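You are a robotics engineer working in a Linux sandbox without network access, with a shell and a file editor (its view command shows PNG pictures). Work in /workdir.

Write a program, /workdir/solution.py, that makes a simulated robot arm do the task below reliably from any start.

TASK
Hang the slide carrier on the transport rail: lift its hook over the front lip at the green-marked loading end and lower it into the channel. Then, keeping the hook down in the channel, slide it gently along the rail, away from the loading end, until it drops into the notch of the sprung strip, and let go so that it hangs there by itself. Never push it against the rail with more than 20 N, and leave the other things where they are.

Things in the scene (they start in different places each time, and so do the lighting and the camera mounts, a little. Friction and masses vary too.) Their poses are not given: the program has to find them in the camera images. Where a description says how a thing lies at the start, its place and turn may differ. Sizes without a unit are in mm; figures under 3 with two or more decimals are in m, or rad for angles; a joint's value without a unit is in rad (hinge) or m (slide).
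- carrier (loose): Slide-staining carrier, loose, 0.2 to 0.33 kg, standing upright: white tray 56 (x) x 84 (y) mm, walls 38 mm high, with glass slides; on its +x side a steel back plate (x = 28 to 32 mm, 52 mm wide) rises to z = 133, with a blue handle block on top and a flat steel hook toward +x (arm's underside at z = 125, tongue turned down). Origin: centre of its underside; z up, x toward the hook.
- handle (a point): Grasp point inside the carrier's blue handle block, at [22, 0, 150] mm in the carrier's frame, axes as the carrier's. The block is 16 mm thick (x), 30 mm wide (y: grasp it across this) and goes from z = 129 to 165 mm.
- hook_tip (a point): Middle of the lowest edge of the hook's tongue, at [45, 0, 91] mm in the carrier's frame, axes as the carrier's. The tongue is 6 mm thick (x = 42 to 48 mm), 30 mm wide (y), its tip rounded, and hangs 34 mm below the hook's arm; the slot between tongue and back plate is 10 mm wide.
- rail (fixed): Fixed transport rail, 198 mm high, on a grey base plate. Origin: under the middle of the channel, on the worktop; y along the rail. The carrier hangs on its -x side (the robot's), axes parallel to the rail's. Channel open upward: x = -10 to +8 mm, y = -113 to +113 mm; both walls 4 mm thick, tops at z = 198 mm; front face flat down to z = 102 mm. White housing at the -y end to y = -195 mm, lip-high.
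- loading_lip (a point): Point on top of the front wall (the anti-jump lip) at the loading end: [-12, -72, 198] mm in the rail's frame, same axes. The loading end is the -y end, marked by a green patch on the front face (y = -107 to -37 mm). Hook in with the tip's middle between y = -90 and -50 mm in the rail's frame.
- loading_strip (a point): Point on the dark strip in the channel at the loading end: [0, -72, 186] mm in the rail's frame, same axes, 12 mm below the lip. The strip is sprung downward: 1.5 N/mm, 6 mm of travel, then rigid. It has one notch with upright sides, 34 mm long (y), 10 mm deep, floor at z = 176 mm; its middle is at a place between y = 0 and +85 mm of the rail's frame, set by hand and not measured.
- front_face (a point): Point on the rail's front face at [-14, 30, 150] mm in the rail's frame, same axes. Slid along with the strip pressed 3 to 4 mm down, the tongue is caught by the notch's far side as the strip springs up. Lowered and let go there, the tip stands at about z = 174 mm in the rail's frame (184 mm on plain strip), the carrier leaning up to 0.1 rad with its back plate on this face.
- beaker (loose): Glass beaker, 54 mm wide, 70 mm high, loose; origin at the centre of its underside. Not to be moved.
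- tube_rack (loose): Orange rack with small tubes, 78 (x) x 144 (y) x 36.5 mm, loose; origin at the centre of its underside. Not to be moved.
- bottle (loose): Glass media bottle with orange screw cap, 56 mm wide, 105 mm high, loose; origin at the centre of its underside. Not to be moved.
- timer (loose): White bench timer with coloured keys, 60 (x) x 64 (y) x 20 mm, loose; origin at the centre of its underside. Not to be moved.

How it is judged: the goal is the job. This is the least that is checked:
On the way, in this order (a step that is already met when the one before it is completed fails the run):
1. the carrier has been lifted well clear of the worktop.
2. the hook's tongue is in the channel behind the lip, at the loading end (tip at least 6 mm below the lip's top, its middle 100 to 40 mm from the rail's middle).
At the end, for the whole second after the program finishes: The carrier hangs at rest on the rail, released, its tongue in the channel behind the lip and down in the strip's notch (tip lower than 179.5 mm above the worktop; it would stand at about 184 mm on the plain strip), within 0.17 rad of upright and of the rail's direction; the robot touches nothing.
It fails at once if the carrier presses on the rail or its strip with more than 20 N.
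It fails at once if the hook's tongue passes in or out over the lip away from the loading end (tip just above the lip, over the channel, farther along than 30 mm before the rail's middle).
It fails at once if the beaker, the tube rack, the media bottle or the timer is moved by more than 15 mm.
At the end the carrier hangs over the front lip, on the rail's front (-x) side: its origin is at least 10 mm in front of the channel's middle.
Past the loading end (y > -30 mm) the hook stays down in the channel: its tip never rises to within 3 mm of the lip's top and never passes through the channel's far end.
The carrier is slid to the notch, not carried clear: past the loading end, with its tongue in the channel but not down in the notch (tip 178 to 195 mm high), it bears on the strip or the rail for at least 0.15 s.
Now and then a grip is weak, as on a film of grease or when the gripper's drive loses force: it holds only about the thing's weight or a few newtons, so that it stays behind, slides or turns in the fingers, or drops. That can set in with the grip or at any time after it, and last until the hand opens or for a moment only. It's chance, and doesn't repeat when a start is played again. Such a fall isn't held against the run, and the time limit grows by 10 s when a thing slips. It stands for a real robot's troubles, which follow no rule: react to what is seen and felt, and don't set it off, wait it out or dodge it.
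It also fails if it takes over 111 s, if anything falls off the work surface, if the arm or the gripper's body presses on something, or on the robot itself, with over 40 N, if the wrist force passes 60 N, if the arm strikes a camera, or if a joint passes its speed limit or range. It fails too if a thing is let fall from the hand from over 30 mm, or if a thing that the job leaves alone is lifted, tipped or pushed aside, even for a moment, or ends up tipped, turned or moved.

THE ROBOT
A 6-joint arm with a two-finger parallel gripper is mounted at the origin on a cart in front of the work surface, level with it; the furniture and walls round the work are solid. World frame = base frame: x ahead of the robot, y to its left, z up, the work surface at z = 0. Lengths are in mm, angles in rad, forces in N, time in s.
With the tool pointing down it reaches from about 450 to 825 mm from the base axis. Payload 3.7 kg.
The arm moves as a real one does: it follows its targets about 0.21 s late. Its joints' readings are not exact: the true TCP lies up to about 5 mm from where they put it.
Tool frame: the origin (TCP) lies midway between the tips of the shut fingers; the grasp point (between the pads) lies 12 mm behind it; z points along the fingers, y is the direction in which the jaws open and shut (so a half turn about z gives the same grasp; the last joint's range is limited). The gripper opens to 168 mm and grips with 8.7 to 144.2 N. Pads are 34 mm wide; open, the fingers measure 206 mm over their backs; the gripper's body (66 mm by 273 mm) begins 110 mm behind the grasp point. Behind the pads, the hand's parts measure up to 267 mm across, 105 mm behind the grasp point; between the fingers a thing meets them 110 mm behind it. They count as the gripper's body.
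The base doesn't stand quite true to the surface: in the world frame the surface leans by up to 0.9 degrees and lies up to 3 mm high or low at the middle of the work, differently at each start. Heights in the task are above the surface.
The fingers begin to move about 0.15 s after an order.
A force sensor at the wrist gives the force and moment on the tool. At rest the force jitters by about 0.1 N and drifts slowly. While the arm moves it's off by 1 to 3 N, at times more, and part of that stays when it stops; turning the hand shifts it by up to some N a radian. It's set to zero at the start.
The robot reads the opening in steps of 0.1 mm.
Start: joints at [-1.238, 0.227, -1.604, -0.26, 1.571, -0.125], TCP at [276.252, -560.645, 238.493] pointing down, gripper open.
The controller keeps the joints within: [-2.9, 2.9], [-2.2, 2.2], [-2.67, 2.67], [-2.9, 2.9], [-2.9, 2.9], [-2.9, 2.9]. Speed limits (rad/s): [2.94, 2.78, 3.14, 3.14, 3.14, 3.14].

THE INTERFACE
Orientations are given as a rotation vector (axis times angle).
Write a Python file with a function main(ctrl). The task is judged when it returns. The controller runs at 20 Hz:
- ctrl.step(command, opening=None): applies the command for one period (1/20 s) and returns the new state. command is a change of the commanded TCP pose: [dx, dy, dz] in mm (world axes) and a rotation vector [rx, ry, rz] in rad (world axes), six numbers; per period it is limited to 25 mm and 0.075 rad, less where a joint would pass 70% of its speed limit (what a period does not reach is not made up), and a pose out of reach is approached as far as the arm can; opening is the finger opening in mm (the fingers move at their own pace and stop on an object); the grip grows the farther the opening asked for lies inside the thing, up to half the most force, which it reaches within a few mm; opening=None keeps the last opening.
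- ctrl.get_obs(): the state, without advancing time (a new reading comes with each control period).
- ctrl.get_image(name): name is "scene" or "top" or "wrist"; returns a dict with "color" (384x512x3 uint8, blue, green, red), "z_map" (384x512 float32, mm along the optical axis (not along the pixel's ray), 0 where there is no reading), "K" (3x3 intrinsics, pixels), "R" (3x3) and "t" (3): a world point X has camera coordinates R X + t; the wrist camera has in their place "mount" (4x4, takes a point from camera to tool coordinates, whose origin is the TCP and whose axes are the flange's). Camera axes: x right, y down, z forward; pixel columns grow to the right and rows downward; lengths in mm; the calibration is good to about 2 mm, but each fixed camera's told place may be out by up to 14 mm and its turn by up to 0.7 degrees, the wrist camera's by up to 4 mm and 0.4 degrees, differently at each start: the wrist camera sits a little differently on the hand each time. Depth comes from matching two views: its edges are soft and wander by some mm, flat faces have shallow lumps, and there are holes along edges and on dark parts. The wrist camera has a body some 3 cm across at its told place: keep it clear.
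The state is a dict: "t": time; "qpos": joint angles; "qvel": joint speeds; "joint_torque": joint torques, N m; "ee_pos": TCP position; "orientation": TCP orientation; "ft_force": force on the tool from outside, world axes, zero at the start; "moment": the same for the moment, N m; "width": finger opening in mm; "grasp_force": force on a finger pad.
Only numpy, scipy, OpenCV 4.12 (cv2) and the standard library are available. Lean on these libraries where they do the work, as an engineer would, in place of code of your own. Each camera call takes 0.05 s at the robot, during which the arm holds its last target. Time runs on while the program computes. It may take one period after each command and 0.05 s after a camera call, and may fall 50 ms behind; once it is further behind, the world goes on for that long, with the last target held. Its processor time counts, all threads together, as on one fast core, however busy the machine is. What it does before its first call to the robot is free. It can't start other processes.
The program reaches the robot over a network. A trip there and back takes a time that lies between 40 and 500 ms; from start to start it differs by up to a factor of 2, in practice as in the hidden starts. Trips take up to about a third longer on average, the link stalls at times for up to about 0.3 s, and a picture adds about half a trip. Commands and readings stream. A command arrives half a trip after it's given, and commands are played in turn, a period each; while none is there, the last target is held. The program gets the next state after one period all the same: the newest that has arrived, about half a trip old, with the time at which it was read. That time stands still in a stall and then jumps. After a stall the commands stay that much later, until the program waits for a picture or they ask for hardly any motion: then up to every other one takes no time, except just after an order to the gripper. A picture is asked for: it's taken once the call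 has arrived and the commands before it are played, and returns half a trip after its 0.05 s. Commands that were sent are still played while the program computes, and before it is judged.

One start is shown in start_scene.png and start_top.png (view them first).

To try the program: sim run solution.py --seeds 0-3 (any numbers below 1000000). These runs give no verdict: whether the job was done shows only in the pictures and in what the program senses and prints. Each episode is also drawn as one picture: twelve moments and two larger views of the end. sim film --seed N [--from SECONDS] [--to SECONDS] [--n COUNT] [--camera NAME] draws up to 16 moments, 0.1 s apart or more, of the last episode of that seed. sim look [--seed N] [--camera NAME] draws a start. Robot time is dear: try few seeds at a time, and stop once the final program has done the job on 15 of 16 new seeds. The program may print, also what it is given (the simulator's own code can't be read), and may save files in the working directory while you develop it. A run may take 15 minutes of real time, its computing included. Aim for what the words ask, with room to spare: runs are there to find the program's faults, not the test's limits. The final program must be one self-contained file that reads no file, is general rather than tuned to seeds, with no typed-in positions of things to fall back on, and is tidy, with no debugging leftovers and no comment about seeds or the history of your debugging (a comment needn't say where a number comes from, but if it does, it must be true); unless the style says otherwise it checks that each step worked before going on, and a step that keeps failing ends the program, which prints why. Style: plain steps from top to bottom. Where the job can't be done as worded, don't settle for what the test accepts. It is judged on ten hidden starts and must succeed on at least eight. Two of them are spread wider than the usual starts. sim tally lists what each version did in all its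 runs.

View /workdir/start_scene.png

View /workdir/start_top.png

```bash
cd /workdir; ls -la; sim --help; sim run --help; sim look --help; sim film --help; nproc; python3 -c "import cv2,scipy,numpy;print(cv2.__version__,scipy.__version__,numpy.__version__)"
```

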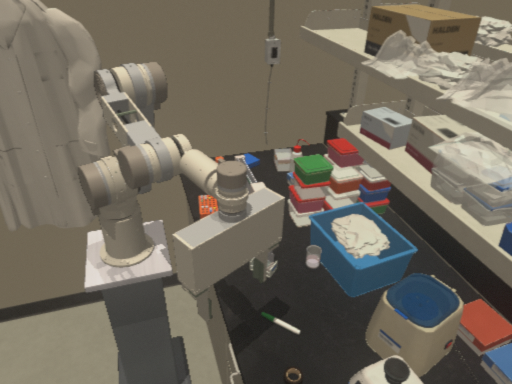

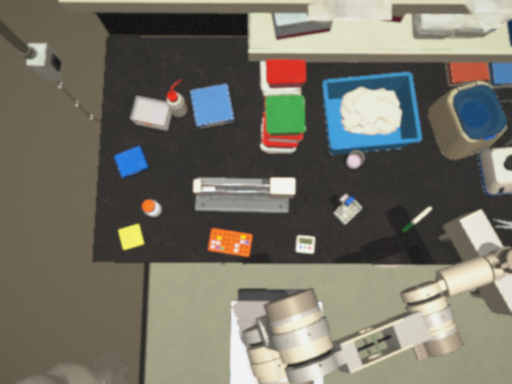

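```text
total 560
drwxr-xr-x  3 agent agent   4096 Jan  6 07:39 .
drwxr-xr-x 23 root  root    4096 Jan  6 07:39 ..
drwxr-xr-x  2 agent agent   4096 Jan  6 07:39 pics
-rw-r--r--  1 agent agent 271388 Jan  1  1970 start_scene.png
-rw-r--r--  1 agent agent 284140 Jan  1  1970 start_top.png
usage: sim [-h] {run,look,film,tally} ...

positional arguments:
  {run,look,film,tally}

options:
  -h, --help            show this help message and exit
usage: sim run [-h] [--seeds SEEDS] [--film] program

positional arguments:
  program

options:
  -h, --help     show this help message and exit
  --seeds SEEDS
  --film
usage: sim look [-h] [--seed SEED] [--camera CAMERA]

options:
  -h, --help       show this help message and exit
  --seed SEED
  --camera CAMERA
usage: sim film [-h] [--seed SEED] [--from START] [--to STOP] [--n N]
                [--camera CAMERA]

options:
  -h, --help       show this help message and exit
  --seed SEED
  --from START
  --to STOP
  --n N
  --camera CAMERA
4
4.12.0 1.16.1 2.3.5
```

```bash
cd /workdir; for s in 0 1 2 3 4 5; do sim look --seed $s --camera top; done; sim look --seed 0 --camera wrist; sim look --seed 1; ls -la pics; sim tally
```

```text
picture: /workdir/pics/look_1.png
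picture: /workdir/pics/look_2.png
picture: /workdir/pics/look_3.png
picture: /workdir/pics/look_4.png
picture: /workdir/pics/look_5.png
picture: /workdir/pics/look_6.png
picture: /workdir/pics/look_7.png
picture: /workdir/pics/look_8.png
total 2112
drwxr-xr-x 2 agent agent   4096 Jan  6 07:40 .
drwxr-xr-x 3 agent agent   4096 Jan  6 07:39 ..
-rw-r--r-- 1 agent agent 278081 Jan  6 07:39 look_1.png
-rw-r--r-- 1 agent agent 284557 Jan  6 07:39 look_2.png
-rw-r--r-- 1 agent agent 285286 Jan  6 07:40 look_3.png
-rw-r--r-- 1 agent agent 281964 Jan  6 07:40 look_4.png
-rw-r--r-- 1 agent agent 285347 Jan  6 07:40 look_5.png
-rw-r--r-- 1 agent agent 286142 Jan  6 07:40 look_6.png
-rw-r--r-- 1 agent agent 173527 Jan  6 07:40 look_7.png
-rw-r--r-- 1 agent agent 270077 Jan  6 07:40 look_8.png
no runs yet
```

```bash
cd /workdir; python3 -c "
import cv2,numpy as np
ims=[cv2.imread(f'pics/look_{i}.png') for i in range(1,9)]
print([i.shape for i in ims])
c=[cv2.resize(i[100:320,100:420],None,fx=2,fy=2,interpolation=cv2.INTER_CUBIC) for i in ims[:6]]
cv2.imwrite('m.png',np.vstack([np.hstack(c[:2]),np.hstack(c[2:4]),np.hstack(c[4:6])]))
cv2.imwrite('m2.png',np.hstack(ims[6:8]))
"
```

View /workdir/m.png

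View /workdir/m2.png

```text
[(384, 512, 3), (384, 512, 3), (384, 512, 3), (384, 512, 3), (384, 512, 3), (384, 512, 3), (384, 512, 3), (384, 512, 3)]
```

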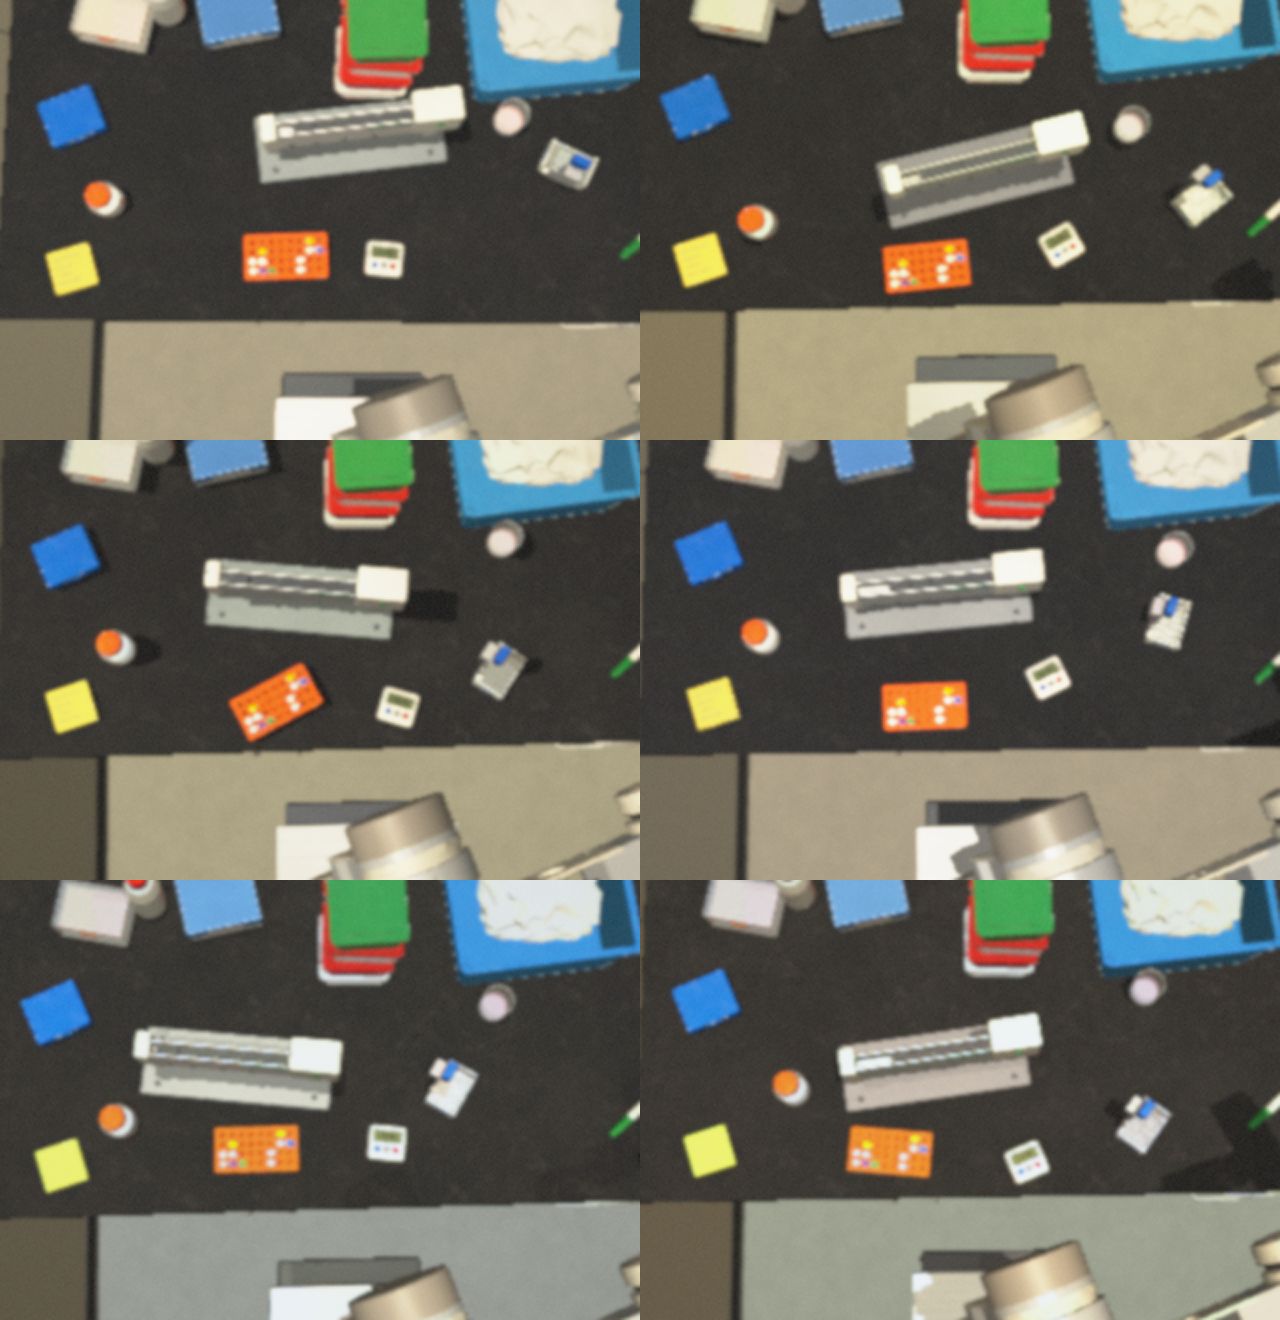

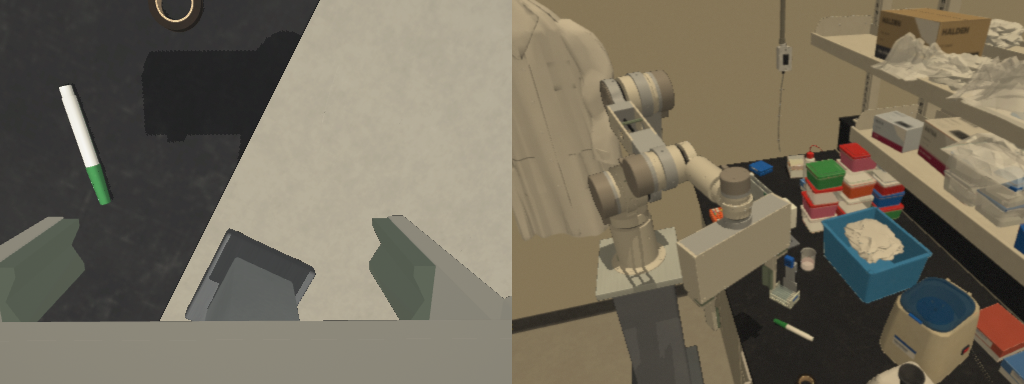

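```bash
cd /workdir; mkdir -p dev; cat > dev/p0.py <<'E'
import pickle, numpy as np
def main(ctrl):
    o=ctrl.get_obs(); print(o)
    d={'obs':o}
    for n in ('top','scene','wrist'):
        d[n]=ctrl.get_image(n); print(n,{k:v for k,v in d[n].items() if k not in('color','z_map')}, ctrl.get_obs()['t'])
    pickle.dump(d,open('/workdir/dev/p0_%d.pkl'%int(abs(d['top']['t'][0])*1000),'wb'))
E
sim run dev/p0.py --seeds 0-1; ls dev pics
```

```text
seed 0: ran (3.62 s)
  peaks (forces smoothed over 0.04 s; joint_speed as a share of its limit): {'wrist_N': 0.02, 'joint_speed': 0.0}
  printed:
    {'t': 0.0, 'qpos': array([-1.2380998 ,  0.22722853, -1.60495289, -0.25952877,  1.57080244,
           -0.12510661]), 'qvel': array([ 0.00163996, -0.00097695, -0.00313683, -0.00107576, -0.00299948,
            0.00010374]), 'joint_torque': array([-1.90644533e-01, -4.46352723e+01,  3.36349852e+01, -8.79288078e+00,
           -1.89469449e-02,  4.45598250e-03]), 'ee_pos': array([ 276.09192769, -560.17921257,  237.58487476]), 'orientation': array([-2.66656266e+00,  1.65881461e+00,  2.25747873e-03]), 'ft_force': array([0., 0., 0.]), 'moment': array([-4.58963862e-05, -6.45776816e-04,  3.90637112e-04]), 'grasp_force': 0.0, 'width': 168.046}
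    top {'K': array([[510.72644878,   0.        , 261.14130651],
           [  0.        , 510.72644878, 185.61177757],
           [  0.        ,   0.        ,   1.        ]]), 'R': array([[-0.00307818, -0.99997016, -0.00708618],
           [-0.98709559,  0.00417292, -0.16007773],
           [ 0.16010252,  0.00650198, -0.98707898]]), 't': array([  80.95183332,  546.18939868, 1755.18265359])} 0.5333
    scene {'K': array([[392.70744857,   0.        , 255.12502524],
           [  0.        , 392.70744857, 195.63659079],
           [  0.        ,   0.        ,   1.        ]]), 'R': array([[ 0.95308707, -0.30065702, -0.03507686],
           [-0.18308469, -0.48030622, -0.85777965],
           [ 0.24104984,  0.82396074, -0.51281935]]), 't': array([-459.44391   ,  245.12583452, 1530.85371834])} 1.2917
    wrist {'K': array([[401.89697319,   0.        , 258.56960512],
           [  0.        , 401.89697319, 190.5652443 ],
           [  0.        ,   0.        ,   1.        ]]), 'mount': array([[-1.42776707e-03, -9.65824160e-01, -2.59194238e-01,
             8.91449751e+01],
           [ 9.99998951e-01, -1.31628655e-03, -6.03656264e-04,
             1.94532716e+01],
           [ 2.41851916e-04, -2.59194828e-01,  9.65825027e-01,
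            -2.20411372e+02],
           [ 0.00000000e+00,  0.00000000e+00,  0.00000000e+00,
             1.00000000e+00]])} 2.0667
seed 1: ran (2.96 s)
  peaks (forces smoothed over 0.04 s; joint_speed as a share of its limit): {'wrist_N': 0.03, 'joint_speed': 0.0}
  printed:
    {'t': 0.0, 'qpos': array([-1.23810621,  0.22662666, -1.60423685, -0.25952589,  1.57079622,
           -0.12509869]), 'qvel': array([-0.00079464,  0.00032857, -0.0025039 ,  0.00033823,  0.00394944,
            0.0030529 ]), 'joint_torque': array([ 5.22660687e-01, -4.98859989e+01,  3.70011543e+01, -8.78836907e+00,
            4.32035123e-02,  1.04287504e-02]), 'ee_pos': array([ 276.19326127, -560.49061326,  238.34714087]), 'orientation': array([-2.66725901e+00,  1.65927429e+00,  6.60308303e-04]), 'ft_force': array([0., 0., 0.]), 'moment': array([0.00748492, 0.00498966, 0.0028204 ]), 'grasp_force': 0.0, 'width': 168.046}
    top {'K': array([[510.72644878,   0.        , 261.14130651],
           [  0.        , 510.72644878, 185.61177757],
           [  0.        ,   0.        ,   1.        ]]), 'R': array([[-1.88836831e-02, -9.99818393e-01, -2.56678263e-03],
           [-9.91341945e-01,  1.90571123e-02, -1.29915257e-01],
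           [ 1.29940578e-01,  9.12807495e-05, -9.91521779e-01]]), 't': array([  86.00649119,  501.59372902, 1759.45919093])} 0.3917
    scene {'K': array([[392.70744857,   0.        , 255.12502524],
           [  0.        , 392.70744857, 195.63659079],
           [  0.        ,   0.        ,   1.        ]]), 'R': array([[ 0.95551158, -0.29465286, -0.01331624],
           [-0.16549751, -0.49821742, -0.85111103],
           [ 0.24414791,  0.81545024, -0.52481682]]), 't': array([-494.65395813,  241.42402617, 1504.1274648 ])} 0.9333
    wrist {'K': array([[401.89697319,   0.        , 258.56960512],
           [  0.        , 401.89697319, 190.5652443 ],
           [  0.        ,   0.        ,   1.        ]]), 'mount': array([[-1.42776707e-03, -9.65824160e-01, -2.59194238e-01,
             8.91447790e+01],
           [ 9.99998951e-01, -1.31628655e-03, -6.03656264e-04,
             1.94554268e+01],
           [ 2.41851916e-04, -2.59194828e-01,  9.65825027e-01,
            -2.20413705e+02],
           [ 0.00000000e+00,  0.00000000e+00,  0.00000000e+00,
             1.00000000e+00]])} 1.4917
2 run
dev:
p0.py
p0_80951.pkl
p0_86006.pkl

pics:
look_1.png
look_2.png
look_3.png
look_4.png
look_5.png
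look_6.png
look_7.png
look_8.png
```

```bash
cd /workdir; cat > dev/v.py <<'E'
import pickle, numpy as np, cv2, matplotlib
E
python3 -c "import matplotlib; print(matplotlib.__version__)"
cat > dev/u.py <<'E'
import pickle, numpy as np, cv2
from scipy.spatial.transform import Rotation as Rot
def cloud(im,o=None):
    K=im['K'];z=im['z_map'];v,u=np.mgrid[:384,:512]
    P=np.stack([(u-K[0,2])/K[0,0]*z,(v-K[1,2])/K[1,1]*z,z],-1)
    if 'R' in im: return (P-im['t'])@im['R']
    M=im['mount'];R=Rot.from_rotvec(o['orientation']).as_matrix()
    return (P@M[:3,:3].T+M[:3,3])@R.T+o['ee_pos']
def cm(a,lo,hi,valid=None):
    c=cv2.applyColorMap(np.clip((a-lo)/(hi-lo)*255,0,255).astype(np.uint8),cv2.COLORMAP_TURBO)
    if valid is not None: c[~valid]=0
    return c
E
python3 -c "
import sys;sys.path.insert(0,'dev')
from u import *
rows=[]
for f in ('80951','86006'):
    d=pickle.load(open(f'dev/p0_{f}.pkl','rb'))
    im=d['top'];P=cloud(im);print(-im['R'].T@im['t'], -d['scene']['R'].T@d['scene']['t'])
    a=cm(P[...,2],-20,260,im['z_map']>0)
    rows.append(np.hstack([cv2.resize(x[30:290,90:440],None,fx=2,fy=2,interpolation=0) for x in (im['color'],a)]))
    for (u,v) in [(280,165),(390,182),(200,262),(100,40),(250,58),(300,112),(370,140)]: print(u,v,P[v,u].round())
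cv2.imwrite('m.png',np.vstack(rows))
print(Rot.from_rotvec(d['obs']['orientation']).as_matrix())
"
```

View /workdir/m.png

```text
[ 258.38115747   67.25804059 1820.51029644] [  113.75679991 -1281.76293063   979.19950382]
280 165 [595.  16. 170.]
390 182 [ 538. -346.  162.]
200 262 [ 258.   67. 1821.]
100 40 [1071.  656.   96.]
250 58 [1039.  120.    4.]
300 112 [737. -44. 292.]
370 140 [ 690. -294.  122.]
[ 270.24987737   76.27133902 1809.9275446 ] [  145.37307606 -1252.01065411   988.28311725]
280 165 [582.   7.  -8.]
390 182 [ 512. -385.   -1.]
200 262 [ 227.  405. -898.]
100 40 [1073.  671.  -19.]
250 58 [991. 109. -19.]
300 112 [700. -48. 269.]
370 140 [ 670. -324.  -18.]
[[ 4.41965635e-01 -8.97031965e-01 -1.76875226e-04]
 [-8.97031821e-01 -4.41965666e-01  5.11575738e-04]
 [-5.37072567e-04 -6.74361895e-05 -9.99999854e-01]]
Traceback (most recent call last):
  File "<string>", line 1, in <module>
    import matplotlib; print(matplotlib.__version__)
    ^^^^^^^^^^^^^^^^^
ModuleNotFoundError: No module named 'matplotlib'
```

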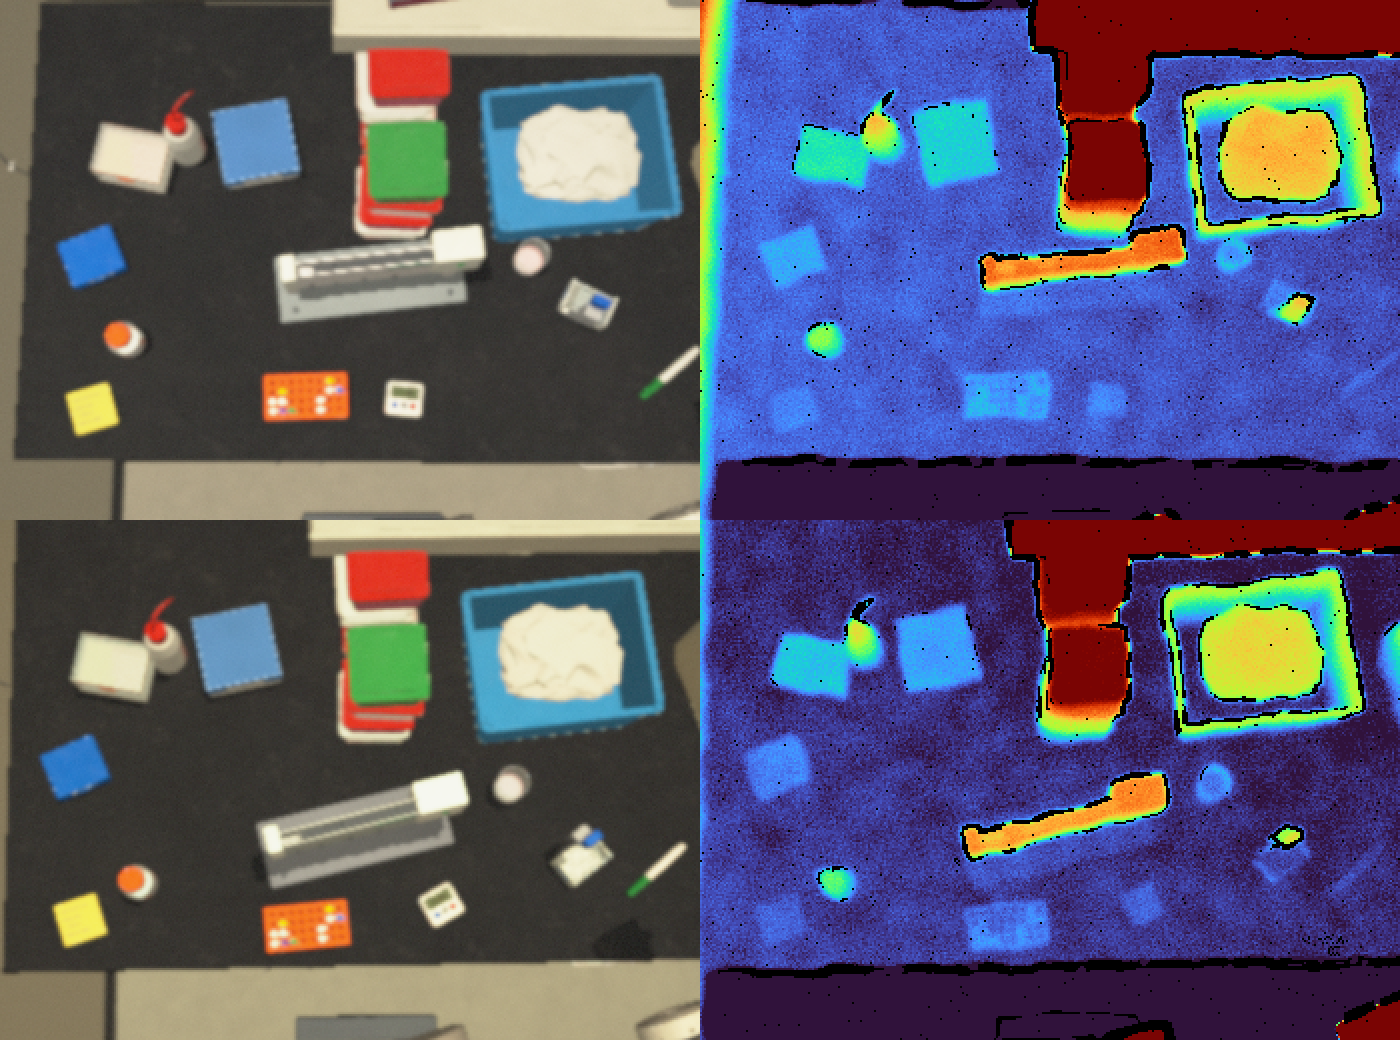

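```bash
cd /workdir; python3 -c "
import sys;sys.path.insert(0,'dev')
from u import *
d=pickle.load(open(f'dev/p0_80951.pkl','rb'))
out=[]
for ax in ((1,0,2),(0,2,1)):
  img=np.zeros((700,700,3),np.uint8)
  for n in ('top','scene'):
    im=d[n];ok=im['z_map']>0;P=cloud(im)[ok];c=im['color'][ok]
    if ax[0]==1:
        u=(350-P[:,1]/2).astype(int);v=(650-P[:,0]/2).astype(int);o=np.argsort(P[:,2]);c=cm(P[:,2:3],0,900)[:,0]
    else:
        k=np.abs(P[:,1]+100)<400;P=P[k];c=c[k]
        u=(50+P[:,0]/2).astype(int);v=(650-P[:,2]/2).astype(int);o=np.argsort(-P[:,1])
    u,v,c=u[o],v[o],c[o];k=(u>=0)&(u<700)&(v>=0)&(v<700);img[v[k],u[k]]=c[k]
  for i in range(0,700,50): img[i,::4]=128;img[::4,i]=128
  out.append(img)
im=d['wrist']
w=np.hstack([im['color'],cm(im['z_map'],100,520,im['z_map']>0),np.zeros((384,376,3),np.uint8)])
cv2.imwrite('m.png',np.vstack([np.hstack(out),w]))
"
```

View /workdir/m.png

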